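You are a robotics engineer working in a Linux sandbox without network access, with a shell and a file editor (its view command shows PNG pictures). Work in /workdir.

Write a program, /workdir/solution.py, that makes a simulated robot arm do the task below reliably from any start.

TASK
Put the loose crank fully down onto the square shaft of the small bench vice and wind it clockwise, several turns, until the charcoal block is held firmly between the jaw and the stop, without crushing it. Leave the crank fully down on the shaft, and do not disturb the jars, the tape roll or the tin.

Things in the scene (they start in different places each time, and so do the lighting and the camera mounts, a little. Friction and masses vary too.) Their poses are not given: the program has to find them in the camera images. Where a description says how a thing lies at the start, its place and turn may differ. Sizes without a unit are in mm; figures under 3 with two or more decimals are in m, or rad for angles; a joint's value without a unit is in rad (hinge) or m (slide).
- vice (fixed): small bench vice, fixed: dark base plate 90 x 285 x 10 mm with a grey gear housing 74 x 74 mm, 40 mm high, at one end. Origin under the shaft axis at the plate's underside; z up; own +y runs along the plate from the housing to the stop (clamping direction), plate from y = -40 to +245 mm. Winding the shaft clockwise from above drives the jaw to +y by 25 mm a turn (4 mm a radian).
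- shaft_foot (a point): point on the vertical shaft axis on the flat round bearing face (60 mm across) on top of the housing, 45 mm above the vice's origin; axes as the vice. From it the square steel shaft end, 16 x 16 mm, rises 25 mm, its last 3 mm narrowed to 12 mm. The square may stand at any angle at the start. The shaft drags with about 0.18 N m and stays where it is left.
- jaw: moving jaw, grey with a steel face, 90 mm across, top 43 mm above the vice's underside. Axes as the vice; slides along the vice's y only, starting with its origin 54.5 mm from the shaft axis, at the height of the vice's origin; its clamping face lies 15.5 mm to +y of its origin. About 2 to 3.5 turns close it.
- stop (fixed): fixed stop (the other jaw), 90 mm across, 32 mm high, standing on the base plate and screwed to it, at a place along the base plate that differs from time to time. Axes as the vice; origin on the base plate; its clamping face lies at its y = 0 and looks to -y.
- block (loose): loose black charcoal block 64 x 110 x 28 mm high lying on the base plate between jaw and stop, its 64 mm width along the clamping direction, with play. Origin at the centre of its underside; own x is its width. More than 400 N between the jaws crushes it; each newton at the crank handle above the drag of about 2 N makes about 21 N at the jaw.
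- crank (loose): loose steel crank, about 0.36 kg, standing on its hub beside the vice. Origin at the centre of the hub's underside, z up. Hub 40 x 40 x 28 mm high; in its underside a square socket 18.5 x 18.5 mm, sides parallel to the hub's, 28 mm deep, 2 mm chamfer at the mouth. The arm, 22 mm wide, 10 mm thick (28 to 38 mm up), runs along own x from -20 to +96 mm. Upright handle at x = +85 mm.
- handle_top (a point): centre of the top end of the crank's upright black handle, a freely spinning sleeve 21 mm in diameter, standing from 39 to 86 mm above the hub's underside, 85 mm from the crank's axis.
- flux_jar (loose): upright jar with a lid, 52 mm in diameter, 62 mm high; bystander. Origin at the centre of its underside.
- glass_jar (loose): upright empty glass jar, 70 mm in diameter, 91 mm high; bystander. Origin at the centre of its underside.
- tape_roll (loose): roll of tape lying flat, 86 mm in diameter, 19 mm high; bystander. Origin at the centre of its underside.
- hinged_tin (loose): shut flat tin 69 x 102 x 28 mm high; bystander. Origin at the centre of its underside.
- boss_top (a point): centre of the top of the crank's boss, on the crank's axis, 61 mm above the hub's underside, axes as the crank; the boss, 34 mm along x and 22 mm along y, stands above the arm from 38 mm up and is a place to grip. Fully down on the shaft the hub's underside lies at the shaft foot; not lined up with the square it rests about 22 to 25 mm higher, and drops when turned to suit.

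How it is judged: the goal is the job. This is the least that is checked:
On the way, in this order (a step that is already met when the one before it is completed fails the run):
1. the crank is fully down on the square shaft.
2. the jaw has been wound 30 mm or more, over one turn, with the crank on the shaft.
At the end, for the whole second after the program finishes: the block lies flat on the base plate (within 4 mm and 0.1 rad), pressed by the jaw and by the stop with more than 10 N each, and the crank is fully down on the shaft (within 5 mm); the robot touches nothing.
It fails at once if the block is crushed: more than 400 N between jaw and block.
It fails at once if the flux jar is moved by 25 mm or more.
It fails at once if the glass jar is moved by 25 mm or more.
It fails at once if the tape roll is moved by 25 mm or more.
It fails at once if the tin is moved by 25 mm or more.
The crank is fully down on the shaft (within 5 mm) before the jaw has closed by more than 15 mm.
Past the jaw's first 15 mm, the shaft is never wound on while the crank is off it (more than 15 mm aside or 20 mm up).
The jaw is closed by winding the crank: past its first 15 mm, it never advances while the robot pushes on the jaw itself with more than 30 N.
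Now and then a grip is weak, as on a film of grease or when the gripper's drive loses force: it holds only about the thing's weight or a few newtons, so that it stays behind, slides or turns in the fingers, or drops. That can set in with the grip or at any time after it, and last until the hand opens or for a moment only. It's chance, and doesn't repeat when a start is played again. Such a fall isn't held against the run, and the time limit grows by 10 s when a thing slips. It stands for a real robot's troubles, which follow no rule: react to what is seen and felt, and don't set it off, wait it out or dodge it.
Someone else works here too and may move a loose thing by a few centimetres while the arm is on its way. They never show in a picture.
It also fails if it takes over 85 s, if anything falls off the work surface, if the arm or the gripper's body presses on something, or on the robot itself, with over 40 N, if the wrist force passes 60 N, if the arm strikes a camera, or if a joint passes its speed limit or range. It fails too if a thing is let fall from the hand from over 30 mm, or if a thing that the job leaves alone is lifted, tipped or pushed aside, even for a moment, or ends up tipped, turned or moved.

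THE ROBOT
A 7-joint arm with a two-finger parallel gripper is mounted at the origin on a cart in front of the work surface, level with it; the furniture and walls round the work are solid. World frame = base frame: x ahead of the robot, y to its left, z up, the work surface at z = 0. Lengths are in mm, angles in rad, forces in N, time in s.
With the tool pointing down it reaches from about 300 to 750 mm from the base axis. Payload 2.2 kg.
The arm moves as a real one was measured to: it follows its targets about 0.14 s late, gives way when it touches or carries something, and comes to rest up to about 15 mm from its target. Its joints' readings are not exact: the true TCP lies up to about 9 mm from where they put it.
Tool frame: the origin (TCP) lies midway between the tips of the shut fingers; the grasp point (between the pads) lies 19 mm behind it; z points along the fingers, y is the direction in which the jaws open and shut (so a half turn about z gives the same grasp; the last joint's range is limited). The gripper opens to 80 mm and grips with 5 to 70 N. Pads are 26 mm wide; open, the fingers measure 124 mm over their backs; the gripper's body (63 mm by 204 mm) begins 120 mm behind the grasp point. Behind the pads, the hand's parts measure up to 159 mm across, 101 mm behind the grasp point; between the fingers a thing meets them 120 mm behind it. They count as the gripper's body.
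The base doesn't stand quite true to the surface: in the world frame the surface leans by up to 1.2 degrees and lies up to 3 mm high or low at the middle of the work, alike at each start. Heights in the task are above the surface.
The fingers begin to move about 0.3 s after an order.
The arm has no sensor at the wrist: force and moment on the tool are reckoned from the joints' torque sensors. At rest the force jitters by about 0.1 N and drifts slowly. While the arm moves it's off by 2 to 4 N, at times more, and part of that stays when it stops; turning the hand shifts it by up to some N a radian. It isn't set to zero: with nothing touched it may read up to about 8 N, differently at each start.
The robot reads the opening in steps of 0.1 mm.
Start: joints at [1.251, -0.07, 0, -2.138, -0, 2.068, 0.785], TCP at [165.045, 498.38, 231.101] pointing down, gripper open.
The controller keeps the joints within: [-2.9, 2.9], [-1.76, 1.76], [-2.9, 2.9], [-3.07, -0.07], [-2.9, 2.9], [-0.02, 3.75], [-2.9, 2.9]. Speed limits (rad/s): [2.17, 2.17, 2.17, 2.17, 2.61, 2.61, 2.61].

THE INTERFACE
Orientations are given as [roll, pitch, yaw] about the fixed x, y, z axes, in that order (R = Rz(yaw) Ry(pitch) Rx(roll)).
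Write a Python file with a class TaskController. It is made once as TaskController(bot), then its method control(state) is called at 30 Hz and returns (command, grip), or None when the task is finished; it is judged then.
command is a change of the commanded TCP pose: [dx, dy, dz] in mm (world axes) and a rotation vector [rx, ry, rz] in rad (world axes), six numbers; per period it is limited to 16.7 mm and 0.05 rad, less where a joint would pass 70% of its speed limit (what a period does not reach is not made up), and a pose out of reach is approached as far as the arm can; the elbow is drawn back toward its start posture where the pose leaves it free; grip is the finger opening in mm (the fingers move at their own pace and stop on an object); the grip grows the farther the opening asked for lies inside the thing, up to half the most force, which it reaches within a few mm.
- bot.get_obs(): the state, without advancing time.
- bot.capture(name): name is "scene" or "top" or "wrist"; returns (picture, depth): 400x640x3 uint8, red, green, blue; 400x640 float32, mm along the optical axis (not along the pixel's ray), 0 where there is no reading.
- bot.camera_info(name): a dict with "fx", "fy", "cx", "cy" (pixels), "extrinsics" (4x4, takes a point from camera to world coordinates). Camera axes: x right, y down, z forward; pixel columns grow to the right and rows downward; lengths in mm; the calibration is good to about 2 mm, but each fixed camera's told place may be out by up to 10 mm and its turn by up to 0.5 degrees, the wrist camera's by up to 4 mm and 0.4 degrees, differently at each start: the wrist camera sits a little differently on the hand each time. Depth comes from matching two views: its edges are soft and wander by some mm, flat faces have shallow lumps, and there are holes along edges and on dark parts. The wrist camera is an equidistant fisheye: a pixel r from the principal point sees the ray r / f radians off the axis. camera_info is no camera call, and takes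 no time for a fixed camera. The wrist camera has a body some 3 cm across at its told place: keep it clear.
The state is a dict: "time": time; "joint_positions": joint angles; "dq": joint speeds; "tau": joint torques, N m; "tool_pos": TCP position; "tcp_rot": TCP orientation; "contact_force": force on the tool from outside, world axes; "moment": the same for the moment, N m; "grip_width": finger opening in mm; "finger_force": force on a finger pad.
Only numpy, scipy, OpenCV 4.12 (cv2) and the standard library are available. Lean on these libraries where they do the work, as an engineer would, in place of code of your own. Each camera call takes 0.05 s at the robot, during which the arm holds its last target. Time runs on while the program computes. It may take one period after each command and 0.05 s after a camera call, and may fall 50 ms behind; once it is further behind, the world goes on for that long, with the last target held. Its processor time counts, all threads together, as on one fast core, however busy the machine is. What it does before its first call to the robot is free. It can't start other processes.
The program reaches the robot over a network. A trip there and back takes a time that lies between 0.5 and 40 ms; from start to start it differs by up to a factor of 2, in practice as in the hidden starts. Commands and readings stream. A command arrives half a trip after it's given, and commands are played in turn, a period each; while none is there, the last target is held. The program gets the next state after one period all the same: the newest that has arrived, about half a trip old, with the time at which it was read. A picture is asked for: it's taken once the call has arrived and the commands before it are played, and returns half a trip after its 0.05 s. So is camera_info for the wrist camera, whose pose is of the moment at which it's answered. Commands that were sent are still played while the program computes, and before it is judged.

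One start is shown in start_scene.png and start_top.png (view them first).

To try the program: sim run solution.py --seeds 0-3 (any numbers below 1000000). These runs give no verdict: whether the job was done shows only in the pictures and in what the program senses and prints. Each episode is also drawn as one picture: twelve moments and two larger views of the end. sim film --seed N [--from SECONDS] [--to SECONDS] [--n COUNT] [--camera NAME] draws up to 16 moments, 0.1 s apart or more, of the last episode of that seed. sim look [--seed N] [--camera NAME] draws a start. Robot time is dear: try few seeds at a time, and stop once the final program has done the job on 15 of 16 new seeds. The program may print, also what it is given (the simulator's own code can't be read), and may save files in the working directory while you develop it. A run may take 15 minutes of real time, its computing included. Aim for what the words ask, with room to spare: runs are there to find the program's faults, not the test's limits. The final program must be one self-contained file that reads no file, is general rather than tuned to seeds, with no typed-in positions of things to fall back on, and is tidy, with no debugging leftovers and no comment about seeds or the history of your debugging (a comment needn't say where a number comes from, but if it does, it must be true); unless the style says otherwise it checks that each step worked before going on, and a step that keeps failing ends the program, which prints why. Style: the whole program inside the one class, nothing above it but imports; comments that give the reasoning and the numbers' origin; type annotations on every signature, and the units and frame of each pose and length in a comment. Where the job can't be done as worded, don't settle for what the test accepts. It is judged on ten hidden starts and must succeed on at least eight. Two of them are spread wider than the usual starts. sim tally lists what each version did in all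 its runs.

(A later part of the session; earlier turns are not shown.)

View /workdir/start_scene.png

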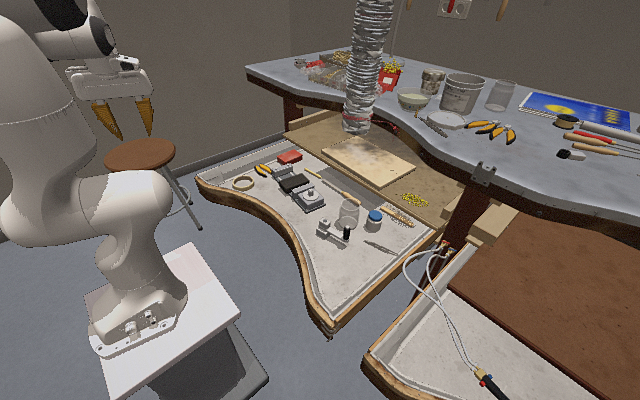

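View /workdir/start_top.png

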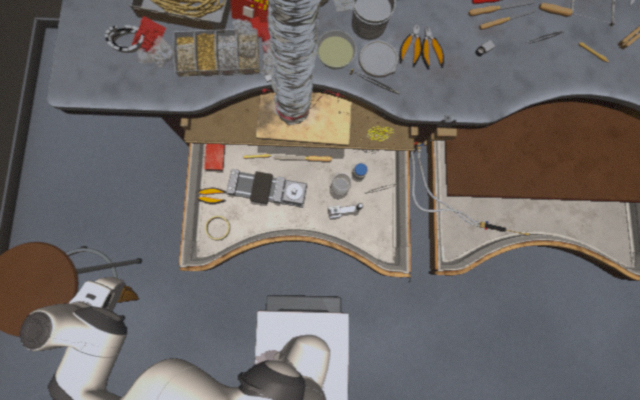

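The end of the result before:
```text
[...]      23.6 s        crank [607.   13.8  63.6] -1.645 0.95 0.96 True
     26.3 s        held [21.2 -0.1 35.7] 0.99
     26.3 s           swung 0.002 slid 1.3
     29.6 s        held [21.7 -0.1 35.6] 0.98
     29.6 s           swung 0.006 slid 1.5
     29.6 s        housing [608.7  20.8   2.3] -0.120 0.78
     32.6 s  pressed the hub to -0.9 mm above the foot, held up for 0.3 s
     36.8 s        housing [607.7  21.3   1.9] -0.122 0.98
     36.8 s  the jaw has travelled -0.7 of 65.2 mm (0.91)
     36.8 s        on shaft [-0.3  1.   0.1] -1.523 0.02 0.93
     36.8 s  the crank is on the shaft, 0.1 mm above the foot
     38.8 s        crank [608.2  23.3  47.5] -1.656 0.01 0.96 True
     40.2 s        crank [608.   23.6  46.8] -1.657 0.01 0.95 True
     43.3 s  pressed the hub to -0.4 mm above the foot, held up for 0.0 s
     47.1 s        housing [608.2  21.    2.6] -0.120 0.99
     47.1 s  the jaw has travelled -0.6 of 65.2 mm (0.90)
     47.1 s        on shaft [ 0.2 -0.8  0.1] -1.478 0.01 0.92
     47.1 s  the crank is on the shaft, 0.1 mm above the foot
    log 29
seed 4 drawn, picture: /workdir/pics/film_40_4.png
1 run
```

```bash
cd /workdir; cat > dev/v.py <<'E'
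from u import *
np.set_printoptions(precision=2)
for r in (28,29,27,14,15):
    log,pics=pickle.load(open(f'data/run{r}.pkl','rb'))
    dq=abs(np.array([l[0]['dq'] for l in log]))/[2.17,2.17,2.17,2.17,2.61,2.61,2.61];i,j=np.unravel_index(dq.argmax(),dq.shape);print(r,log[i][0]['time'],j,dq[i],log[i][2],log[i][0]['joint_positions'],(log[i][1]-log[i-1][1])*30)
    q=np.array([l[0]['joint_positions'] for l in log]);print('   ',q.min(0),q.max(0),abs(np.array([l[4] for l in log])).max(0))
E
python3 dev/v.py; python3 dev/p.py 27 26 60
```

View /workdir/pics/a.png

```text
28 40.575 6 [0.03 0.   0.06 0.01 0.25 0.07 0.7 ] [567.76  42.09 166.47  -0.1   -0.19   2.87] [ 0.25  0.01 -0.13 -2.28 -0.19  2.46 -1.83] [ 7.66  5.07 10.23  0.37 -0.03  1.03]
    [-0.15 -0.27 -0.43 -2.59 -0.73  2.07 -2.27] [ 1.25  0.28  0.19 -1.95  0.86  2.67  0.83] [13.97  5.73 18.69  0.03  0.03  0.06]
29 35.3167 6 [0.05 0.12 0.01 0.16 0.18 0.12 0.62] [594.57  21.8  165.94  -0.08  -0.16   2.87] [ 0.15  0.09 -0.08 -2.17 -0.12  2.41 -1.92] [-12.49  -1.58   7.49   0.31  -0.14   1.03]
    [-0.35 -0.24 -0.45 -2.48 -0.55  1.96 -2.32] [ 1.25  0.47  0.14 -1.75  0.52  2.54  0.79] [13.02  8.32 17.83  0.04  0.02  0.06]
27 26.6167 6 [0.02 0.   0.01 0.03 0.03 0.06 0.52] [582.38 -60.18 167.26  -0.01  -0.12   2.25] [-0.11  0.09  0.01 -2.15 -0.    2.36 -1.56] [15.22 -1.99  7.2   0.01 -0.12  1.29]
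    [-0.43 -0.35 -0.52 -2.57 -0.14  2.07 -2.69] [ 1.25  0.37  0.14 -1.98  0.11  2.73  0.79] [12.36  8.28 16.57  0.02  0.03  0.05]
14 47.4333 6 [0.02 0.07 0.02 0.08 0.   0.05 0.51] [605.92  12.61 160.84  -0.    -0.06   1.51] [-0.03  0.19  0.05 -2.02 -0.02  2.27 -0.69] [ 6.57 -1.81  6.79  0.   -0.11  1.29]
    [-0.49 -0.26 -0.46 -2.54 -0.1   2.07 -2.52] [ 1.25  0.4   0.23 -1.93  0.09  2.71  0.79] [16.52  7.86 17.33  0.02  0.05  0.05]
15 4.325 6 [0.19 0.08 0.06 0.12 0.02 0.04 0.55] [509.54 -76.25 131.87  -0.     0.01   0.45] [ 0.18  0.04 -0.32 -2.29  0.01  2.31  0.17] [ -78.73 -201.46  -16.64   -0.01   -0.      0.85]
    [-0.29 -0.31 -0.5  -2.55 -0.12  2.07 -2.64] [ 1.25  0.38  0.14 -1.95  0.08  2.72  0.79] [ 7.42  6.41 16.72  0.02  0.04  0.04]
```

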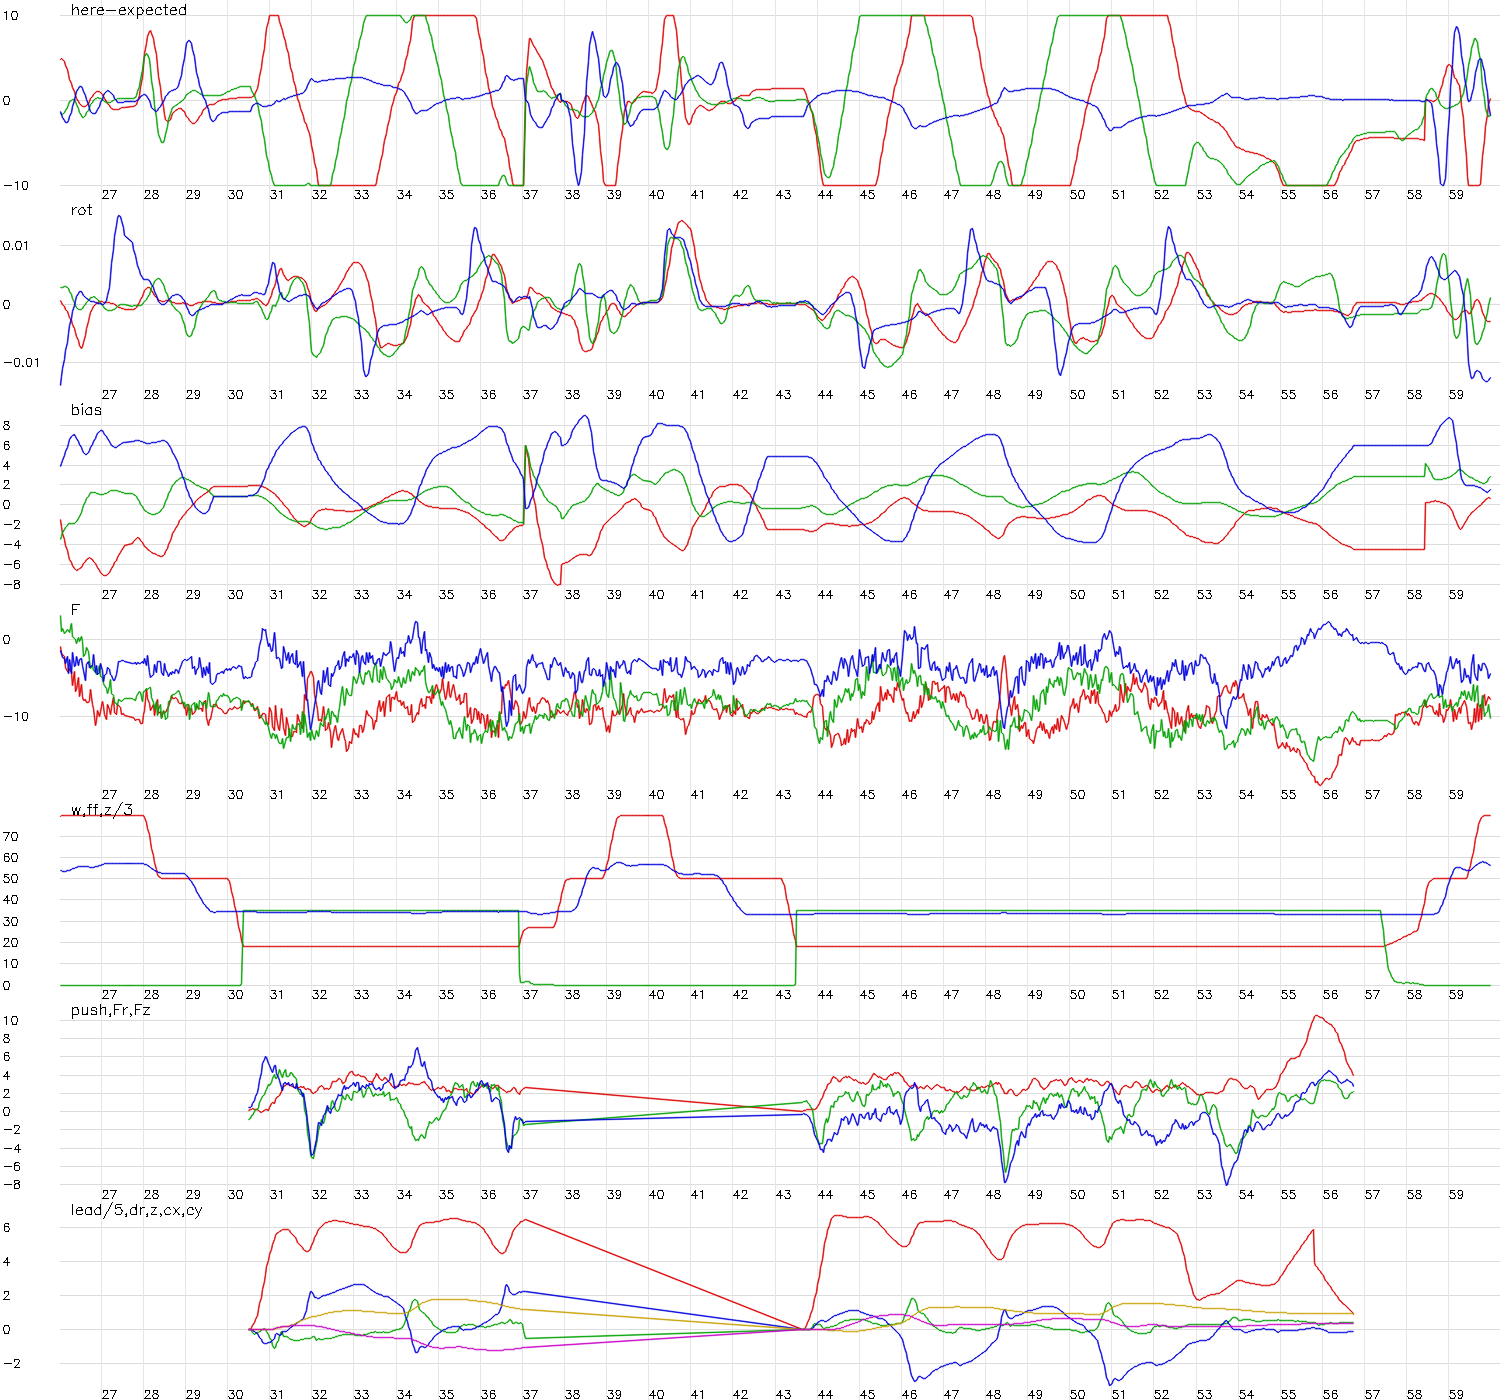

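```bash
cd /workdir; cat > dev/e7.py <<'E'
import ed,re
from ed import *
between("        cruise = max(np.linalg.norm(span[:3])","        ramp =",'''        tilt = np.linalg.norm(span[3:5])
        last_joint = abs(self._last_joint(goal) - self._last_joint(start)) + 2 * tilt
        cruise = max(np.linalg.norm(span[:3]) / speed, np.linalg.norm(span[3:]) / min(1.3, speed / 140),
                     tilt / 0.65, last_joint / 1.5, self.DT)  # s
''')
rep('''        return np.r_[position, 0, -self.LEAN, np.pi]
''','''        # The yaw falls short of a half turn where that would take the last joint beyond -2.65.
        x, y = self.surveyed
        bearing = np.arctan2(y, x) - np.arcsin(self.RADIUS / np.hypot(x, y))  # of the circle's right edge
        return np.r_[position, 0, -self.LEAN, min(np.pi, bearing + np.pi / 4 + 2.65)]
''')
rep("if abs(self.goal[5] - np.pi) > 0.3 and","if abs(self.goal[5] - lookout[5]) > 0.3 and")
rep("clamped = clamped and self.full","clamped = clamped and place == \"down\" and self.full")
rep('''        if share > 0.75:
            self.vice = vice
        return share > 0.75''','''        if share > 0.62:  # a crank held above it leaves about 0.8
            self.vice = vice
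        return share > 0.62''')
between('''        self.crank = self._match(heights, floor, self.crank_templates[0]''','''    def _inspect_vice''','''        self.surveyed = self.vice[:2, 3].copy()
        points = self._cloud(view, 2)  # mm, world; the gripper's body is never below z = 170 there
        tall = points[(points[:, 2] > 170) & (points[:, 0] > self.vice[0, 3] + 60) & (abs(points[:, 1]) < 350)]
        if len(tall) > 5:
            self.front = float(np.sort(tall[:, 0])[5])  # skips a few stray points

        rows = self.MAP_CORNER[0] + self.CELL * np.arange(self.MAP_SHAPE[0])  # mm, world x
        within_reach = (rows[:, None] < self.front - 90) & (self._distances(self.vice) > 60)
        self.crank = self._match(heights, floor, self.crank_templates[0], within_reach)
        if self.crank is None:
            raise RuntimeError("the top camera does not see the crank")
        for along in range(0, 100, 17):  # mm along the crank's x: rubs the crank out of the map
            heights[self._distances(self.crank @ self._pose((along, 0, 0))) < 36 - along / 8] = 0
        # Unseen cells count as low clutter; everything is widened by a cell.
        self.obstacles = cv2.dilate(cv2.medianBlur(np.nan_to_num(heights, nan=20), 3), np.ones((3, 3), np.uint8))

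''')
rep(''' mm ({share:.2f})")''',''' mm")''')
ed.s=re.sub(r"\n *self\._dbg\(f.*","",ed.s)
ed.s=re.sub(r"\n *self\.trace = .*","",ed.s)
ed.s=ed.s[:ed.s.index("\n    def _dbg")]
save()
E
python3 dev/e7.py; awk 'length>120{print FILENAME": "FNR": "length}' solution.py; sed -n 1,560p solution.py | head -c 29000
```

```bash
cd /workdir; cat solution.py | tail -c +28800 | head -c 20000
```

```text
solution.py: 71: 121
solution.py: 209: 126
from collections import Counter, deque
from itertools import product
from types import SimpleNamespace
from typing import Any, Callable, Generator, Optional

import cv2
import numpy as np
from scipy.spatial.transform import Rotation


class TaskController:
    """Puts the crank on the vice's shaft and winds until the block is clamped.

    The top camera gives rough places. The wrist camera refines them by fitting the known shapes
    to its depth picture. The crank is carried by its boss and pressed onto the square by feel;
    then the hand takes the freely spinning handle and circles without turning until the force
    at the handle shows that the block is held. After each step the crank is looked at again,
    and what is seen decides the next step.

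    Units: mm, rad, N, s. A "pose" is a 4x4 matrix from a thing's own frame to the world, unless
    its comment says otherwise. A "six" is a TCP pose in the world as [x, y, z, tilt about x,
    tilt about y, yaw], no tilt meaning fingers down; its yaw is unwrapped so that a straight
    line between two sixes never takes the last joint through its end stop.
    """

    Steps = Generator[None, None, Any]  # a piece of the job; yields once per control period
    DT = 1 / 30  # s

    # Shapes as upright prisms, mm in the thing's own frame: (kind, centre x, centre y, half x,
    # half y, bottom, top). Sizes are the task's, but for the thickness of the jaw (27) and the
    # stop (25), which were read off depth pictures. HOUSING has a round stand-in for the shaft.
    CRANK = (("box", 0, 0, 20, 20, 0, 28), ("box", 38, 0, 58, 11, 28, 38),
             ("box", 0, 0, 17, 11, 38, 61), ("round", 85, 0, 10.5, 10.5, 39, 86))
    HOUSING = (("box", 0, 0, 45, 40, 0, 10), ("box", 0, 0, 37, 37, 10, 40),
               ("round", 0, 0, 30, 30, 40, 45), ("round", 0, 0, 8.5, 8.5, 45, 69))
    JAW = (("box", 0, 56.5, 45, 13.5, 0, 43),)  # vice frame, not yet wound
    SHAFT = (("round", 0, 0, 30, 30, -5, 0), ("box", 0, 0, 8, 8, 0, 22), ("box", 0, 0, 6, 6, 22, 25))
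    STOP = (("box", 0, 12.5, 45, 12.5, 10, 42),)  # origin below its face, at the vice's underside
    CRANK_EXTENT = ((-20, 96), (-20, 20), (0, 86))  # mm, x, y and z range in the crank's frame

    FOOT = 45.0  # mm, shaft foot above the vice's origin
    RADIUS = 85.0  # mm, handle from the crank's axis
    LEAD = 4.0  # mm of jaw travel a radian
    CLAMP_PUSH = 10.0  # N at the handle: (10 - 2) * 21 = 170 N at the jaw, under half of crushing
    CARRY = 100.0  # mm, hub above the surface in transit: clears the tallest bystander (91)
    HOVER = 44.0  # mm, hub above the shaft foot at the start of pressing: 19 above the tip
    LEAN = 0.2  # rad the hand leans back while winding, to keep the wrist from the duct
    # Points on the outside of the half-open fingers, the gripper's body, the wrist camera and a
    # box that stands in for the wrist; mm in the tool frame.
    HAND = np.array([*product((-13, 13), (-33, 33), (-12,)), *product((-13, 13), (-42, 42), (-45,)),
                     *product((-15, 15), (-50, 50), (-80,)),
                     *product((-32, 32), np.linspace(-102, 102, 7), (-139, -180, -220)),
                     *product((60, 92), (-30, 5), (-170,)), *product((-55, 55), (-55, 55), (-280, -350))])
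    FINGERS_DOWN = np.diag([1.0, -1.0, -1.0, 1.0])  # turns an upright frame into a tool frame

    # Height map of the tray: cell size and corner in mm (world x, y), and number of cells.
    CELL = 4.0
    MAP_CORNER = np.array([240.0, -480.0])
    MAP_SHAPE = (140, 240)

    def __init__(self, bot: Any) -> None:
        cv2.setNumThreads(1)
        self.bot = bot
        self.rays = {}  # per camera, each pixel's ray in the camera frame, scaled to z = 1
        self.vice_template = self._template(self.HOUSING + self.JAW, np.eye(4), 9)
        # Dropped, the crank may rest on its arm's end with the hub on the floor (0.35 rad) or up on
        # the vice, or it may lie on either side with the boss 0.2 rad down.
        rests = [np.eye(4)]
        rests += [self._pose((-14 * np.sin(pitch), 0, 96 * np.sin(pitch) - 28 * np.cos(pitch)), (0, pitch, 0))
                  for pitch in (0.35, 0.65, 0.85)]
        rests += [self._pose((0, 0, 23), (side * (np.pi / 2 + 0.2), 0, 0)) @ self._pose((0, 0, -14)) for side in (1, -1)]
        self.crank_templates = [self._template(self.CRANK, rest, 7) for rest in rests]

        state = bot.get_obs()
        self.force = np.array(state["contact_force"], float)  # N, world, smoothed
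        self._read(state)
        # Wrist camera poses in the tool frame: as told, and as corrected once the crank is held.
        self.told_mount = np.linalg.inv(self.tool) @ np.array(bot.camera_info("wrist")["extrinsics"])
        self.mount = self.told_mount.copy()

        self.goal = self.here.copy()  # six the job asks for
        self.recent_goals = deque([self.here.copy()] * 2)
        self.expected = self.here.copy()  # six where an arm that is only late would be
        self.bias = np.zeros(6)  # added to the goal to make up for friction and load
        self.servo = np.ones(6)  # 0 on the axes where the arm is to give way
        self.sent = self.tool.copy()  # pose that the commands so far add up to
        self.opening = 80.0  # mm

        self.vice = np.eye(4)  # pose
        self.crank = np.eye(4)  # pose
        self.spot = np.eye(4)  # pose from which the crank was last taken
        self.gripped = np.eye(4)  # the crank in the tool frame when the fingers closed
        self.held = np.eye(4)  # the same, as last seen
        self.square = 0.0  # rad, a side of the shaft's square about the vice's z
        self.front = np.inf  # mm, world x of the nearest tall furniture behind the vice
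        self.obstacles = np.zeros(self.MAP_SHAPE)  # mm above the tray's floor, without the crank
        self.surveyed = np.zeros(2)  # mm, world x and y at which that map has the vice
        self.travel = 0.0  # mm the jaw has moved along the vice's y
        self.full_travel = 0.0  # mm of jaw travel at which the block is clamped
        self.rest_force = np.zeros(3)  # N, world, reading with the handle not yet touched
        self.job = self._job()

    def control(self, state: dict) -> Optional[tuple[np.ndarray, float]]:
        self._read(state)
        try:
            next(self.job)
        except StopIteration:
            return None
        except RuntimeError as reason:
            self._say(f"giving up: {reason}")
            return None
        return self._command(), self.opening

    def _read(self, state: dict) -> None:
        self.state = state
        turn = Rotation.from_euler("xyz", state["tcp_rot"]).as_rotvec()
        self.tool = self._pose(state["tool_pos"], turn)  # pose of the TCP
        self.here = self._to_six(self.tool)
        self.force = 0.6 * self.force + 0.4 * np.asarray(state["contact_force"])

    def _say(self, text: str) -> None:
        print(f"{self.state['time']:5.1f} s  {text}")

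    # ------------------------------------------------------------------ the job

    def _job(self) -> Steps:
        """Acts on the crank's place: "loose" or "fallen" on the tray, "perched" or "down" on the shaft."""
        self._survey()
        yield from self._inspect_vice()
        place, clamped, tries = "loose", False, Counter()
        while not (place == "down" and clamped):
            tries[place] += 1
            if tries[place] > 5:
                raise RuntimeError("the vice would not wind tight" if place == "down"
                                   else f"the {place} crank could not be put down on the shaft")
            if place == "down":
                clamped = (yield from self._grip_handle()) and (yield from self._wind())
                on_shaft = True
            elif place == "fallen":
                yield from self._stand_up()
                on_shaft = False
            else:
                on_shaft = yield from (self._fetch() if place == "loose" else self._reseat())
                if not on_shaft:
                    yield from self._put_down()
            place = (yield from self._inspect_crank()) if on_shaft else None
            if place is None:
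                place = yield from self._search()
                if place == "down":
                    place = (yield from self._inspect_crank()) or "perched"
            # A stall counts only if the jaw is also seen to have reached the block.
            clamped = clamped and place == "down" and self.full_travel - self.travel < 3
        self._say("done: the block is clamped and the crank is down on the shaft")

    def _survey(self) -> None:
        """Finds the vice, the crank and the furniture roughly, while the arm is still aside."""
        view = self._look("top")
        heights, floor = self._height_map(view)
        self.vice = self._match(heights, floor, self.vice_template, np.isfinite(heights))
        if self.vice is None:
            raise RuntimeError("the top camera does not see the vice")
        self.surveyed = self.vice[:2, 3].copy()
        points = self._cloud(view, 2)  # mm, world; the gripper's body is never below z = 170 there
        tall = points[(points[:, 2] > 170) & (points[:, 0] > self.vice[0, 3] + 60) & (abs(points[:, 1]) < 350)]
        if len(tall) > 5:
            self.front = float(np.sort(tall[:, 0])[5])  # skips a few stray points

        rows = self.MAP_CORNER[0] + self.CELL * np.arange(self.MAP_SHAPE[0])  # mm, world x
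        within_reach = (rows[:, None] < self.front - 90) & (self._distances(self.vice) > 60)
        self.crank = self._match(heights, floor, self.crank_templates[0], within_reach)
        if self.crank is None:
            raise RuntimeError("the top camera does not see the crank")
        for along in range(0, 100, 17):  # mm along the crank's x: rubs the crank out of the map
            heights[self._distances(self.crank @ self._pose((along, 0, 0))) < 36 - along / 8] = 0
        # Unseen cells count as low clutter; everything is widened by a cell.
        self.obstacles = cv2.dilate(cv2.medianBlur(np.nan_to_num(heights, nan=20), 3), np.ones((3, 3), np.uint8))

    def _inspect_vice(self) -> Steps:
        """Measures the bare shaft and the stop, with the camera nearly straight above the shaft."""
        for offset in ((-65, 20, 125), (-50, 45, 140)):  # mm, world, TCP from the vice's origin
            yield from self._move(np.r_[self.vice[:3, 3] + offset, 0, 0, 0.2], 380)
            yield from self._settle(6)
            view = self._look("wrist")
            guess = self._match(*self._height_map(view), self.vice_template, self._distances(self.vice) < 30)
            if (guess is not None and self._measure_housing(view, guess)
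                    and self._measure_square(view) and self._measure_stop(view)):
                self._say(f"shaft at {self.vice[:2, 3].round()}, {self.full_travel:.1f} mm to close")
                return
        raise RuntimeError("the wrist camera cannot make out the shaft and the stop")

    def _fetch(self) -> Steps:
        """Takes the crank from the tray to the shaft; true if it went fully down."""
        if not (yield from self._grip_boss()):
            return False
        self.spot = self.crank.copy()
        # Try the grip 15 mm up, from where a fall does no harm.
        yield from self._rise(self.goal[2] + 15, 80)
        yield from self._settle(4, 0.6)
        if not self._measure_held(self._look("wrist"), 0.08, 4):
            return False
        # The pads centre the boss, so what is left sideways is the error of the camera's mount.
        self.mount[1, 3] -= self.held[1, 3]
        self.held[1, 3] = 0.0

        turn = min((self.square + k * np.pi / 2 for k in range(4)), key=self._effort)
        lifted = np.r_[self.goal[:2], max(self.goal[2], self.vice[2, 3] + self.CARRY + self.held[2, 3]), self.goal[3:]]
        yield from self._move(lifted, 220, self._empty)
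        for speed, patience in ((220, 1.2), (90, 6), (90, 6)):  # mm/s and s
            if self._empty() or not (yield from self._move(self._on_shaft(self.CARRY - self.FOOT, turn), speed, self._empty)):
                self.crank = self.tool @ self.held
                self._say("the crank slipped out of the fingers")
                return False
            yield from self._settle(4, 0.8)
            # Crank and housing in one picture: the errors of arm and camera mount drop out. A small
            # slip is made up for by the hand's pose, if there is room to tilt it.
            view = self._look("wrist")
            if not (self._measure_held(view, 0.3, 13) and self._measure_housing(self._below(view), self.vice)):
                return False
            if self._crowding(self._on_shaft(0, turn)) > 20:
                return False
            change = self._on_shaft(self.CARRY - self.FOOT, turn) - self.goal
            yield from self._move(self._on_shaft(self.HOVER, turn), 60)
            if np.linalg.norm(change[:2]) > 8:
                yield from self._settle(2, 0.6)
            if (yield from self._press(turn, patience)):
                return True
            turn += self._wrap(4 * (self.square - turn)) / 4
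        return False

    def _crowding(self, six: np.ndarray) -> float:
        """How far, in mm, hand or wrist would reach into a 30 mm margin before the furniture."""
        return max(self._apply(self._to_pose(six), self.HAND)[:, 0].max() - (self.front - 30), 0.0)

    def _clear(self, points: np.ndarray) -> np.ndarray:
        """Whether all of each set of points (..., n, 3; mm, world) miss the things on the tray."""
        on_map = points[..., :2] + self.surveyed - self.vice[:2, 3]  # takes out the top camera's error
        cells = np.round((on_map - self.MAP_CORNER) / self.CELL).astype(int)
        row, column = np.moveaxis(cells.clip(0, np.array(self.MAP_SHAPE) - 1), -1, 0)
        below = self.obstacles[row, column]  # up to 12 mm is floor, with the depth's lumps
        return ((below < 12) | (points[..., 2] - self.vice[2, 3] > below + 10)).all(-1)

    def _effort(self, turn: float) -> float:
        """Cost, in rad of turning, of putting the crank on at this turn about the vice's z."""
        six = self._on_shaft(0, turn)
        return (abs(six[5] - self.goal[5]) + 0.5 * abs(np.pi - six[5]) + 0.1 * self._crowding(six)
                + 100 * (abs(self._last_joint(six)) > 2.05))  # leaves room for the search twists

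    def _on_shaft(self, height: float, turn: float) -> np.ndarray:
        """Six that holds the hub this many mm over the shaft foot, turned about the vice's z."""
        crank = self.vice @ self._pose((0, 0, self.FOOT + height), (0, 0, turn))
        return self._to_six(crank @ np.linalg.inv(self.held))

    def _over_boss(self, height: float) -> np.ndarray:
        """Six with the TCP this many mm up the crank's axis and the fingers across the boss."""
        # 4 mm toward the handle is nearer the centre of mass, with the pads still on the boss.
        # A tipped crank is gripped along its axis if the hand has room for it and need not tilt
        # by much over 0.4 rad; otherwise less so, with the tips' corners kept off the hub.
        options, costs = [], []
        for part, turn in product((0, 0.5, 1), (0, np.pi)):
            pitch = part * np.arcsin(self.crank[2, 0])
            grip = self._pose((4, 0, height + 13 * abs(np.sin(pitch))), (0, pitch, 0)) @ self._pose(turn=(0, 0, turn))
            six = self._to_six(self.crank @ grip @ self.FINGERS_DOWN)
            options.append(six)
            costs.append(abs(six[5] - self.goal[5]) + abs(pitch) + 3 * max(np.linalg.norm(six[3:5]) - 0.4, 0)
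                         + 0.02 * self._crowding(six) + 10 * (abs(self._last_joint(six)) > 2.5))
        return options[int(np.argmin(costs))]

    def _grip_boss(self) -> Steps:
        """Closes in on the boss, looking again on the way, as the crank may be moved meanwhile."""
        # Heights are mm above the hub's underside: 115 clears the handle (86), 74 the boss (61),
        # and at 35 the pads cover boss and arm while the tips stay off the hub (28).
        yield from self._rise(max(self.crank[2, 3], self.vice[2, 3]) + 112)
        yield from self._move(self._over_boss(115))
        for _ in range(4):
            yield from self._settle(5, 0.8)
            if not self._find_crank(self._look("wrist"), 130) or self._fallen():
                return False
            change = self._over_boss(115) - self.goal
            if np.linalg.norm(change[:2]) > 20 or np.linalg.norm(change[3:]) > 0.3:
                yield from self._move(self._over_boss(115), 200)
                continue
            goal = self._over_boss(74)
            self.opening = 46.0  # mm; no wider than needed, as a jar or the rim may be close
            yield from self._move(goal, 130)
            yield from self._settle(3, 0.7)
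            if self._find_crank(self._look("wrist"), 60) and not self._fallen():
                change = self._over_boss(74) - goal
                if np.linalg.norm(change[:3]) < 6 and np.linalg.norm(change[3:]) < 0.15:
                    break
            self._say("the crank is not where it was")
            self.opening = 80.0
            yield from self._rise(self.goal[2] + 41)
        else:
            return False
        if not (yield from self._lower(self._over_boss(35), 70, 12)):
            self._say("the fingers met something on the way to the boss")
            return False
        yield from self._settle(2, 0.6)
        gripped = yield from self._close()
        self.held = np.linalg.inv(self.tool) @ self.crank
        self.gripped = self.held.copy()
        return gripped

    def _press(self, turn: float, patience: float) -> Steps:
        """Lowers the held crank onto the square by feel; lets go and returns true once it is on.

        The descent is slow and steady, so that the servo has taken out the joints' friction by
        the time the socket meets the tip. `turn` is the crank's yaw about the vice's z; if held
        up, the crank is twisted about that for `patience` s.
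        """
        rest, width, squeeze = self.force[2], self.state["grip_width"], self.state["finger_force"]
        aim = self._hub()[2]  # mm above the shaft foot
        heights = deque(maxlen=6)
        twists = deque(turn + np.array([-0.15, 0.3, -0.7, 0.7]))  # the socket has 0.17 of play each way
        blocked, seated = 0.0, False
        self.servo[2] = 0
        for _ in range(round(10 / self.DT)):
            heights.append(self._hub()[2])
            load = self.force[2] - rest
            # In a firm grip the width stays within a step or two and the squeeze within 1 N.
            if abs(self.state["grip_width"] - width) > 0.35 or self.state["finger_force"] < squeeze - 4:
                self._say("felt the crank slip")
                break
            seated = heights[-1] < 2.5 and load > 6
            if seated or not twists or blocked > patience or heights[-1] < -4:
                break
            # Creeps while off centre just above the tip; settles at a push of 13 N.
            fastest = 5 if 26 < heights[-1] < 36 and np.linalg.norm(self._hub()[:2]) > 1.1 else 25  # mm/s
            aim -= np.clip(5 * (13 - load), -20, fastest) * self.DT
            engaged = heights[-1] < 19  # out of line it would rest 22 to 25 mm up
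            if engaged:
                self.servo[:2] = 0
                self.square = turn  # from here on the crank takes the shaft with it
            if load > 6 and heights[0] - heights[-1] < 1.5:
                blocked += self.DT
                if engaged:
                    patience = min(patience, blocked + 1.2)
                    turn -= 0.5 * np.cos(6 * blocked) * self.DT  # rocking frees a wedged socket
                else:
                    turn += np.clip(twists[0] - turn, -0.02, 0.02)
                    if abs(twists[0] - turn) < 1e-6:
                        twists.popleft()
            self.goal = self._on_shaft(aim, turn)
            yield
        self.crank = self.tool @ self.held
        if seated:
            self.goal[2] += 4  # takes the push off before letting go
        else:
            # The crank may have shifted in the fingers; if it is half way down it is safe to leave.
            self._resume()
            yield from self._settle(4, 0.3)
            seated = self._measure_held(self._look("wrist"), 1.0, 30) and self._hub()[2] < 12
        self._say(f"pressed the hub to {self._hub()[2]:.1f} mm above the foot, held up for {blocked:.1f} s")
        if seated:
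            yield from self._open(50)
            self._resume()
        return seated

    def _hub(self) -> np.ndarray:
        """Where the held crank's origin is: mm from the shaft foot, in the vice's axes."""
        return (np.linalg.inv(self.vice) @ self.tool @ self.held)[:3, 3] - (0, 0, self.FOOT)

    def _reseat(self) -> Steps:
        """Works a crank down that sits on the shaft, but too high."""
        if not (yield from self._grip_boss()):
            return False
        self.held[1, 3] = 0.0  # the pads centre the boss
        turn = self._yaw(np.linalg.inv(self.vice) @ self.crank)
        yield from self._move(self._on_shaft(self._hub()[2] + 2, turn), 40)
        yield from self._settle(2, 0.5)
        return (yield from self._press(turn, 6))

    def _put_down(self) -> Steps:
        """Empties the hand; a crank still in it is first put back where it was taken from."""
        if not self._empty():
            down = self._to_six(self.spot @ np.linalg.inv(self.held))
            if np.linalg.norm((down - self.goal)[:2]) > 40:
                yield from self._rise(self.vice[2, 3] + self.CARRY + self.held[2, 3], 150)
                yield from self._move(np.r_[down[:2], self.goal[2], down[3:]], 220, self._empty)
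            if not self._empty():
                self.crank = self.spot.copy()
                if self.goal[2] > down[2] + 45:
                    yield from self._lower(down + (0, 0, 35, 0, 0, 0), 130, 8)
                yield from self._lower(down - (0, 0, 20, 0, 0, 0), 45, 8)
        yield from self._open(max(self.opening, 46))

    def _search(self) -> Steps:
        """Looks for the crank from high up, first over where it was last; returns its place."""
        self.opening = 80.0
        yield from self._rise(self.vice[2, 3] + 140)
        yaw = self.goal[5]
        above_last = self.crank[:2, 3] - 50 * np.array([np.cos(yaw), np.sin(yaw)])  # mm, world
        views = [(above_last, yaw, 170), (self.vice[:2, 3] - (70, 130), 0.2, 240),
                 (self.vice[:2, 3] - (180, 80), 0.2, 240)]  # TCP x and y, yaw, height
        for (x, y), yaw, height in views:
            yield from self._move(np.r_[min(x, self.front - 140), y, self.vice[2, 3] + height, 0, 0, yaw])
            yield from self._settle(6, 0.8)
            view = self._look("wrist")
            place = self._place_on_shaft(view)
            if place is not None:
                return place
            if self._find_crank(view, 180 if height < 200 else np.inf):
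                self._say(f"found the crank at {self.crank[:3, 3].round()}, tilted by {self._tilt(self.crank):.2f}")
                return "fallen" if self._fallen() else "loose"
        raise RuntimeError("the crank is nowhere to be seen in a pose in which it can be gripped")

    def _fallen(self) -> bool:
        """Whether the crank lies on its side, so with its y axis nearer upright than level."""
        return abs(self.crank[2, 1]) > 0.7

    def _plan_stand_up(self) -> tuple[np.ndarray, np.ndarray]:
        """For a crank on its side: the tool's pose in the crank's frame, and a six to set it down at.

        The fingers take the boss by its ends, so that standing the crank up is a tilt of the hand
        about its closing direction. Most of that tilt comes last, when the yaw is free and the
        hand can lean sideways, clear of both the robot and the furniture.
        """
        side = np.sign(self.crank[2, 1])  # which way of the crank's y is up
        # Set down on the hub's edge 0.3 rad short of upright, it falls the rest of the way.
        short = self._about((0, -20 * side, 0), (0.3 * side, 0, 0))
        footprint = np.array(list(product(range(-35, 116, 15), (-36, -12, 12, 36), (0,))))  # mm, crank's frame
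        shifts = np.array(list(product(range(-200, 201, 20), range(-200, 201, 20), (0,))))  # mm, world
        shifts = shifts[np.argsort(np.linalg.norm(shifts, axis=1))]
        origin = np.r_[self.crank[:2, 3], self.vice[2, 3]]  # mm, world
        shifts = shifts[abs(np.linalg.norm((origin + shifts)[:, :2], axis=1) - 540) < 90]  # in easy reach
        for slant, flip, swerve in product((1.3, 1.5, 1.7), (-1, 1), (0, -0.35, 0.35)):  # rad, sign, rad
            # At 55.5 mm up the 26 mm wide pads pass just above the crank's arm.
            grip = (self._pose((0, -3 * side, 55.5), (-side * slant, 0, 0))
                    @ self._pose(turn=(0, 0, flip * side * np.pi / 2)) @ self.FINGERS_DOWN)
            take = self._to_six(self.crank @ grip)
            if (abs(self._last_joint(take)) > 2.3 or self._crowding(take) > 20
                    or not self._clear(self._apply(self.crank @ grip, self.HAND))):
                continue
            yaw = np.arctan2(origin[1], origin[0]) + (flip - side) * np.pi / 2 + swerve
            standing = self._pose(origin, (0, 0, yaw))
            hand = self._apply(standing @ short @ grip, self.HAND)
            free = self._clear(np.r_[hand, self._apply(standing, footprint)] + shifts[:, None])
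            free &= hand[:, 0].max() + shifts[:, 0] < self.front - 30
            if free.any():
                return grip, self._to_six(self._pose(shifts[np.argmax(free)]) @ standing @ short @ grip)
        raise RuntimeError("the crank lies on its side, with no room for the hand to stand it up")

    def _stand_up(self) -> Steps:
        grip, put = self._plan_stand_up()
        high = self.vice[2, 3] + 155  # mm, world z of the TCP at which the crank clears everything
        self.opening = 54.0  # mm; the boss is 34 long
        for back in (120, 55):  # mm along the fingers
            yield from self._move(self._to_six(self.crank @ grip @ self._pose((0, 0, -back))), 150)
        yield from self._settle(3, 0.7)
        if not self._find_crank(self._look("wrist"), 60) or not self._fallen():
            return
        take = self._to_six(self.crank @ grip)
        yield from self._move(self._to_six(self.crank @ grip @ self._pose((0, 0, -30))), 80)
        yield from self._settle(2, 0.6)
        yield from self._lower(take, 45, 10)
        yield from self._settle(2, 0.5)
        yield from self._close()
        if abs(self.state["grip_width"] - 33) < 8:
            yield from self._rise(high, 140)
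            yield from self._move(np.r_[put[:2], high, put[3:]], 110)
            yield from self._move(put + (0, 0, 28, 0, 0, 0), 120)
            yield from self._lower(put - (0, 0, 15, 0, 0, 0), 40, 7)
            self.crank = self.tool @ np.linalg.inv(grip)
        yield from self._open(54)
        yield from self._rise(high, 120)
        yield from self._move(np.r_[self.goal[:3], 0, 0, self.goal[5]], 120)

    def _leaning(self, position: np.ndarray) -> np.ndarray:
        """Six for winding at this TCP position (mm, world): the camera is on the robot's side."""
        # The yaw falls short of a half turn where that would take the last joint beyond -2.65.
        x, y = self.surveyed
        bearing = np.arctan2(y, x) - np.arcsin(self.RADIUS / np.hypot(x, y))  # of the circle's right edge
        return np.r_[position, 0, -self.LEAN, min(np.pi, bearing + np.pi / 4 + 2.65)]

    def _inspect_crank(self) -> Steps:
        """Backs off and looks at crank and jaw with the hand set as for winding; returns the place."""
        foot = self._apply(self.vice, (0, 0, self.FOOT))  # mm, world
        yield from self._rise(foot[2] + 108)  # the handle's top is at 86
        self.opening = 80.0
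        lookout = self._leaning(foot + (15, 0, 120))
        if abs(self.goal[5] - lookout[5]) > 0.3 and lookout[0] > self.front - 130:
            # The gripper's body sweeps 107 mm round the TCP: turn well short of the furniture.
            yield from self._move(np.r_[self.front - 140, lookout[1:]])
        yield from self._move(lookout, 250)
        yield from self._settle(5, 0.8)
        view = self._look("wrist")
        if not self._measure_housing(self._below(view), self.vice):
            return None
        jaw, share = self._fit(self._below(view), self.JAW, self.vice @ self._pose((0, self.travel, 0)),
                               ((-45, 45), (38, 66), (25, 43)), (2, 8, 2, 0.001, 0.001, 0.01))
        if share > 0.5:
            self.travel = (np.linalg.inv(self.vice) @ jaw)[1, 3]
        self._say(f"the jaw has travelled {self.travel:.1f} of {self.full_travel:.1f} mm")
        return self._place_on_shaft(view)

    def _grip_handle(self) -> Steps:
        # Heights are mm above the hub's undersi
```

```text
f"the jaw has travelled {self.travel:.1f} of {self.full_travel:.1f} mm")
        return self._place_on_shaft(view)

    def _grip_handle(self) -> Steps:
        # Heights are mm above the hub's underside; at 52 the tips stay 14 above the crank's arm.
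        self.opening = 50.0
        yield from self._move(self._leaning(self._apply(self.crank, (self.RADIUS, 0, 104))), 220)
        yield from self._settle(5, 0.5)
        # The pads' middle lies 19 mm behind the tips, so the lean sets the tips farther out.
        grip = self._apply(self.crank, (self.RADIUS, 0, 52)) + (19 * np.sin(self.LEAN), 0, 0)
        if (yield from self._lower(self._leaning(grip), 90, 12)):
            yield from self._settle(2, 0.6)
            self.rest_force = self.force.copy()
            if (yield from self._close()):
                return True
        self._say("missed the handle")
        yield from self._open(50)
        return False

    def _wind(self) -> Steps:
        """Circles clockwise with the handle, then lets go; true if the jaw was felt to clamp.

        The hand keeps its orientation, so the force reading's offset stays put. The crank guides
        the TCP: the circle's centre is learnt from where the TCP goes, and the command yields to
        forces across the path.
        """
        axes = self.vice[:3, :3]
        angle = self._yaw(np.linalg.inv(self.vice) @ self.crank)  # rad about the vice's z, falling
        centre = self.here[:3] - self.RADIUS * axes @ (np.cos(angle), np.sin(angle), 0)  # mm, world
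        first_centre = centre.copy()
        aim, speed, push = angle, 0.0, 0.0  # rad, mm/s and N, all along the circle
        recent = deque(maxlen=round(4 / self.DT))
        stalled_at = None  # rad
        self.servo[:3] = 0
        while True:
            x, y, z = (self.here[:3] - centre) @ axes
            step = self._wrap(angle - np.arctan2(y, x))
            angle -= step
            recent.append(angle)
            outward = axes @ (np.cos(angle), np.sin(angle), 0)
            backward = axes @ (-np.sin(angle), np.cos(angle), 0)
            force = self.force - self.rest_force
            push += 0.4 * (force @ backward - push)
            centre += 1.2 * max(step, 0) * (np.hypot(x, y) - self.RADIUS) * outward
            self.bias[:3] += self.DT * (1.5 * (force @ outward) * outward + (0, 0, 1.5 * force[2] - 3 * z))

            # The pads are 26 mm wide: a centre that has moved by 10 means a handle near their edge.
            if self._empty() or np.linalg.norm(centre - first_centre) > 10 or abs(z) > 8:
                self._say("the handle slipped")
                stalled_at = None
                break
            if stalled_at is None:
                self.travel += self.LEAD * step
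                if push > self.CLAMP_PUSH:
                    self._say(f"clamped with {push:.1f} N at the handle after {self.travel:.1f} mm")
                    stalled_at, speed = angle, 0.0
                    aim = max(aim, angle - 20 / self.RADIUS)
                    recent.clear()
                elif len(recent) == recent.maxlen and recent[0] - angle < 0.05:
                    self._say("the handle does not move on")
                    break
                else:
                    # Slow for the last 2 mm of travel and under load, as the arm stops late.
                    wanted = min(40 * (self.full_travel - self.travel - 2), 115 - 30 * (push - 6))
                    speed = min(np.clip(wanted, 28, 115), speed + 200 * self.DT)
            elif push < 4 or angle - stalled_at > 4 / self.RADIUS or len(recent) > 2 / self.DT:
                break
            else:
                speed = -20.0  # eases off, so that the screw does not spring back past its drag
            aim = max(aim - speed / self.RADIUS * self.DT, angle - 50 / self.RADIUS)
            self.goal[:3] = centre + self.RADIUS * axes @ (np.cos(aim), np.sin(aim), 0)
            yield
        if stalled_at is None:
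            self._resume()
        else:
            # Opening slowly lets the rest of the load go gently and cannot pull the handle back.
            for self.opening in np.linspace(14, 26, 36):
                yield
        yield from self._open(50)
        self._resume()
        return stalled_at is not None

    # ------------------------------------------------------------------ motion

    def _command(self) -> np.ndarray:
        """Change of the commanded pose (mm and rad, world) that makes the arm follow the goal.

        Left alone, the joints' friction stops the arm some 5 mm short. Its lateness, measured as
        two periods and a first-order lag, is no error, and is modelled in `expected`.
        """
        self.recent_goals.append(self.goal.copy())
        advance = 0.3 * (self.recent_goals.popleft() - self.expected)
        self.expected += advance
        error = self.expected - self.here
        fine = np.repeat([0.8, 0.004], 3)  # mm and rad; the tanh term hurries through the friction
        most = np.repeat([22.0, 0.06], 3)  # mm and rad; bounds the force against an obstacle
        rate = 3.5 * error + 6 * fine * np.tanh(error / fine)
        rate /= 1 + (np.linalg.norm(advance[:3]) / self.DT / 60) ** 2  # no wind-up above 60 mm/s
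        self.bias = np.clip(self.bias + self.servo * rate * self.DT, -most, most)
        target = self._to_pose(self.goal + self.bias + 0.7 * self.servo * error.clip(-most / 2, most / 2))

        shift = target[:3, 3] - self.sent[:3, 3]
        turn = Rotation.from_matrix(target[:3, :3] @ self.sent[:3, :3].T).as_rotvec()
        shift *= 16.5 / max(np.linalg.norm(shift), 16.5)  # just inside the limits per period
        turn *= 0.0495 / max(np.linalg.norm(turn), 0.0495)
        self.sent[:3, 3] += shift
        self.sent[:3, :3] = Rotation.from_rotvec(turn).as_matrix() @ self.sent[:3, :3]
        return np.r_[shift, turn]

    def _resume(self) -> None:
        """Takes up position control from where the TCP is, with any push taken off."""
        self.servo[:] = 1
        self.bias[:3] = (self.goal + self.bias - self.here)[:3].clip(-6, 6)
        self.goal[:3] = self.expected[:3] = self.here[:3]
        self.recent_goals = deque([self.goal.copy()] * 2)

    def _move(self, goal: np.ndarray, speed: float = 330, until: Optional[Callable[[], bool]] = None) -> Steps:
        """Goes straight to a six at up to `speed` mm/s; false if `until` cut the move short."""
        start, span = self.goal.copy(), goal - self.goal
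        # The rates of yaw, tilt and last joint (rad/s) keep the joints under 70% of their speed
        # limits, beyond which part of a command is lost; a slow move turns slowly too.
        tilt = np.linalg.norm(span[3:5])
        last_joint = abs(self._last_joint(goal) - self._last_joint(start)) + 2 * tilt
        cruise = max(np.linalg.norm(span[:3]) / speed, np.linalg.norm(span[3:]) / min(1.3, speed / 140),
                     tilt / 0.65, last_joint / 1.5, self.DT)  # s
        ramp = np.hanning(round(min(0.45, 0.2 + speed / 1000, 0.2 + cruise) / self.DT) + 2)[1:-1]
        progress = np.cumsum(np.convolve(np.ones(int(np.ceil(cruise / self.DT))), ramp))
        for part in progress / progress[-1]:
            self.goal = start + part * span
            yield
            if until is not None and until():
                return False
        return True

    def _settle(self, within: float, longest: float = 1.2) -> Steps:
        """Waits up to `longest` s for the TCP to be still and `within` so many mm of the goal."""
        last = self.here
        for _ in range(round(longest / self.DT)):
            yield
            error, step, last = self.goal - self.here, self.here - last, self.here
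            if (np.linalg.norm(error[:3]) < within and np.linalg.norm(error[3:]) < 0.012 * within
                    and np.linalg.norm(step[:3]) < 0.15 and np.linalg.norm(step[3:]) < 0.001):
                return

    def _rise(self, height: float, speed: float = 200) -> Steps:
        """Lifts the TCP to at least this world z, in mm."""
        if self.goal[2] < height:
            yield from self._move(np.r_[self.goal[:2], height, self.goal[3:]], speed)

    def _lower(self, goal: np.ndarray, speed: float, limit: float) -> Steps:
        """Moves to a six below; stops and returns false if pushed up by over `limit` N."""
        rest = self.force[2]

        def touching() -> bool:
            return self.force[2] - rest > limit

        free = yield from self._move(goal, speed, touching)
        if not free:
            self._resume()
        return free

    def _open(self, opening: float) -> Steps:
        """Orders this opening, in mm, and waits until the fingers are clear of the crank."""
        self.opening = opening
        for _ in range(round(1.5 / self.DT)):
            yield
            if self.state["grip_width"] > min(opening - 10, 42):
                return
        raise RuntimeError("the fingers do not open")

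    def _close(self) -> Steps:
        """Shuts the fingers with the arm giving way; true if they stop on the boss or handle."""
        self.opening = 0.0
        self.servo[:] = 0
        widths, start = deque(maxlen=5), self.state["grip_width"]
        for _ in range(round(1.5 / self.DT)):
            yield
            widths.append(self.state["grip_width"])
            if widths[-1] < start - 5 and len(widths) == 5 and widths[0] - widths[-1] < 0.3:
                break
        self.servo[:] = 1
        return not self._empty()

    def _empty(self) -> bool:
        """The pads give, so the boss reads about 20 mm and the handle 16 to 18; far from that is no grip."""
        return not 12 < self.state["grip_width"] < 26

    # ------------------------------------------------------------------ measuring

    def _measure_housing(self, view: SimpleNamespace, guess: np.ndarray) -> bool:
        vice, share = self._fit(view, self.HOUSING, guess, ((-37, 37), (-37, 37), (10, 70)),
                                (10, 10, 10, 0.02, 0.02, 0.1), (5, 5, 4, 4, 3, 3, 2, 2, 1, 1))
        if share > 0.62:  # a crank held above it leaves about 0.8
            self.vice = vice
        return share > 0.62

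    def _measure_square(self, view: SimpleNamespace) -> bool:
        """Finds the square's angle from its depth outline, and then from its colour edges."""
        points = self._apply(np.linalg.inv(self.vice), self._cloud(view))  # mm, vice frame
        top = points[(np.hypot(points[:, 0], points[:, 1]) < 16) & (abs(points[:, 2] - 65) < 8)]
        if len(top) < 80:
            return False
        spots = top[:, 0] + 1j * top[:, 1]
        angle = np.angle(-np.sum((spots - spots.mean()) ** 4)) / 4  # the corners lead the fourth moment
        shaft, share = self._fit(view, self.SHAFT, self.vice @ self._pose((0, 0, self.FOOT), (0, 0, angle)),
                                 ((-22, 22), (-22, 22), (0, 25)), (2, 2, 2, 0.001, 0.001, 1), (2, 2, 2, 1, 1, 1))

        # The tip seen square on, mm in the shaft's frame; its edges vote, the strongest capped.
        x, y = np.meshgrid(*[np.linspace(-9, 9, 61)] * 2)
        tip = self._apply(np.linalg.inv(view.pose) @ shaft, np.c_[x.ravel(), y.ravel(), np.full(x.size, 23.5)])
        pixels = self._project(view, tip).reshape(*x.shape, 2).astype(np.float32)
        patch = cv2.remap(np.log(view.picture.mean(2, dtype=np.float32) + 5), pixels, None, cv2.INTER_CUBIC)
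        along_y, along_x = np.gradient(cv2.GaussianBlur(patch, (0, 0), 1.3))
        edges = (along_x + 1j * along_y)[3:-3, 3:-3]
        votes = np.minimum(abs(edges), np.percentile(abs(edges), 80)) ** 2 * np.exp(4j * np.angle(edges))
        twist = 0.0
        for _ in range(4):
            twist = np.angle(np.sum(votes * np.exp(1.5 * np.cos(np.angle(votes) - 4 * twist)))) / 4
        # Colour is the sharper of the two, but less sure in shadow, so it is not given full say.
        self.square = self._yaw(np.linalg.inv(self.vice) @ shaft) + 0.7 * np.clip(twist, -0.12, 0.12)
        return share > 0.8

    def _measure_stop(self, view: SimpleNamespace) -> bool:
        """Finds the stop, the last thing of its height along the plate, and so the way to wind."""
        points = self._apply(np.linalg.inv(self.vice), self._cloud(view, 2))  # mm, vice frame
        tops = points[(abs(points[:, 0]) < 35) & (abs(points[:, 2] - 42) < 5) & (abs(points[:, 1] - 200) < 52), 1]
        if len(tops) < 50:
            return False
        guess = self.vice @ self._pose((0, np.percentile(tops, 99.5) - 24, 0))
        stop, share = self._fit(view, self.STOP, guess, ((-45, 45), (0, 25), (10, 42)), (3, 10, 3, 0.001, 0.001, 0.02))
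        self.full_travel = (np.linalg.inv(self.vice) @ stop)[1, 3] - 70 - 64  # jaw's face at 70, block 64 wide
        return share > 0.6

    def _find_crank(self, view: SimpleNamespace, reach: float) -> bool:
        """Updates the crank's pose, seeking it within `reach` mm of where it was last."""
        heights, floor = self._height_map(view)
        near = self._distances(self.crank) < reach
        best, best_share = None, 0.84  # true fits reach 0.9 or so, false ones stay under 0.8
        for template in [None] + self.crank_templates:
            guess = self.crank if template is None else self._match(heights, floor, template, near)
            if guess is not None:
                crank, share = self._fit(view, self.CRANK, guess, self.CRANK_EXTENT, (10, 10, 10, 0.1, 0.1, 0.2))
                if share > best_share and self._in_sight(view, crank):
                    best, best_share = crank, share
            if best_share > 0.9:
                break
        if best is not None:
            self.crank = best
        return best is not None

    def _in_sight(self, view: SimpleNamespace, crank: np.ndarray) -> bool:
        """Whether most of a crank at this pose would be seen; a sliver of it fits almost anything."""
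        marks = [(-15, 0, 38), (0, 0, 61), (15, 0, 61), (35, 0, 38), (55, 0, 38), (85, 0, 70)]  # mm, crank's frame
        pixels = self._project(view, self._apply(np.linalg.inv(view.pose) @ crank, marks)).astype(int)
        pixels = pixels[((pixels >= 2) & (pixels < view.depth.shape[::-1])).all(1)]
        return sum(view.good[row - 2:row + 3, column - 2:column + 3].any() for column, row in pixels) >= 5

    def _measure_held(self, view: SimpleNamespace, swing_limit: float, slide_limit: float) -> bool:
        """Updates the crank's pose in the hand; false if it has swung (rad) or slid (mm) too far."""
        tool = view.pose @ np.linalg.inv(self.mount)
        best, best_share = None, 0.75
        for swing in (0, 0.2, 0.4, 0.6):  # rad about the pads' middle, 50 mm up the crank
            guess = tool @ self.held @ self._about((4, 0, 50), (0, swing, 0))
            crank, share = self._fit(view, self.CRANK, guess, self.CRANK_EXTENT, (10, 6, 10, 0.01, 0.3, 0.05),
                                     (5, 5, 4, 3, 3, 2, 2, 1, 1))
            if share > best_share:
                best, best_share = crank, share
            if best_share > 0.85:
                break
        if best is None or self._empty():
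            self.crank = tool @ self.held
            self._say("the crank is not in the hand as it was gripped")
            return False
        self.crank, self.held = best, np.linalg.inv(tool) @ best
        change = np.linalg.inv(self.gripped) @ self.held
        swung, slid = abs(np.arcsin(change[2, 0])), 50 - self._apply(change, (4, 0, 50))[2]
        if swung > swing_limit or abs(slid) > slide_limit:
            self._say(f"the crank has swung {swung:.2f} rad and slid {slid:.0f} mm in the fingers")
            return False
        return True

    def _place_on_shaft(self, view: SimpleNamespace) -> Optional[str]:
        """Returns "down" or "perched" and updates the pose if the crank is seen on the shaft."""
        points = self._apply(np.linalg.inv(self.vice), self._cloud(view, 2))  # mm, vice frame
        reach = np.hypot(points[:, 0], points[:, 1])
        # Between boss and handle only the arm is this high: its top is at 83 when fully down.
        arm = points[(reach > 32) & (reach < 70) & (points[:, 2] > 74) & (points[:, 2] < 115)]
        boss = points[(reach < 12) & (points[:, 2] > 95), 2]
        if len(arm) < 20 or len(boss) < 10:
            return None
        x, y, _ = np.median(arm, 0)
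        guess = self.vice @ self._pose((0, 0, np.median(boss) - 61), (0, 0, np.arctan2(y, x)))
        crank, share = self._fit(view, self.CRANK, guess, self.CRANK_EXTENT, (8, 8, 10, 0.15, 0.15, 0.2),
                                 (5, 5, 4, 3, 3, 2, 2, 1, 1))
        hub = (np.linalg.inv(self.vice) @ crank)[:3, 3] - (0, 0, self.FOOT)  # mm from the shaft foot
        if share < 0.75 or np.hypot(hub[0], hub[1]) > 15:
            return None
        self.crank = crank
        self._say(f"the crank is on the shaft, {hub[2]:.1f} mm above the foot")
        return "down" if hub[2] < 3.5 else "perched"

    # ------------------------------------------------------------------ vision

    def _look(self, name: str) -> SimpleNamespace:
        """Takes a picture. `good` marks the depth pixels to use, `pose` is the camera's."""
        picture, depth = self.bot.capture(name)
        info = self.bot.camera_info(name)
        if name not in self.rays:
            row, column = np.indices(depth.shape)
            x, y = (column - info["cx"]) / info["fx"], (row - info["cy"]) / info["fy"]
            if name == "wrist":
                angle = np.hypot(x, y) + 1e-9
                x, y = x * np.tan(angle) / angle, y * np.tan(angle) / angle
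            self.rays[name] = np.dstack([x, y, np.ones_like(x)]).astype(np.float32)
        good, pose = depth > 0, np.array(info["extrinsics"], float)
        if name == "wrist":
            pose = pose @ np.linalg.inv(self.told_mount) @ self.mount
            # The fingers are orange, and their tips lie about 200 mm from the camera.
            red, blue = picture[..., 0].astype(int), picture[..., 2].astype(int)
            fingers = ((red > 2 * blue + 10) & (depth < 215)).astype(np.uint8)
            fingers = cv2.morphologyEx(fingers, cv2.MORPH_OPEN, np.ones((3, 3), np.uint8))
            good &= cv2.dilate(fingers, np.ones((9, 9), np.uint8)) == 0
        return SimpleNamespace(name=name, picture=picture, depth=depth, good=good, rays=self.rays[name],
                               info=info, pose=pose)

    def _below(self, view: SimpleNamespace) -> SimpleNamespace:
        """The view without what is over 53 mm up the vice's z, so without a crank above it."""
        camera = np.linalg.inv(self.vice) @ view.pose
        higher = view.good & (view.rays @ camera[2, :3] * view.depth + camera[2, 3] > 53)
        clear = cv2.dilate(higher.astype(np.uint8), np.ones((7, 7), np.uint8)) == 0
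        return SimpleNamespace(**{**vars(view), "good": view.good & clear})

    def _cloud(self, view: SimpleNamespace, step: int = 1) -> np.ndarray:
        """Points, mm in the world, of every `step`-th row and column."""
        some = np.s_[::step, ::step]
        good = view.good[some]
        return self._apply(view.pose, view.rays[some][good] * view.depth[some][good][:, None])

    @staticmethod
    def _project(view: SimpleNamespace, points: np.ndarray) -> np.ndarray:
        """Fisheye pixels (column, row) of points given in mm in the wrist camera's frame."""
        across = np.hypot(points[:, 0], points[:, 1]) + 1e-9
        scale = np.arctan2(across, points[:, 2]) / across
        info = view.info
        return points[:, :2] * scale[:, None] * (info["fx"], info["fy"]) + (info["cx"], info["cy"])

    def _height_map(self, view: SimpleNamespace) -> tuple[np.ndarray, np.ndarray]:
        """Mean mm above the tray's floor per cell (nan if unseen), and the floor: world z = (x, y, 1) . floor."""
        points = self._cloud(view, 2 if view.name == "wrist" else 1)
        cells = np.round((points[:, :2] - self.MAP_CORNER) / self.CELL).astype(int)
        keep = ((cells >= 0) & (cells < self.MAP_SHA
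```

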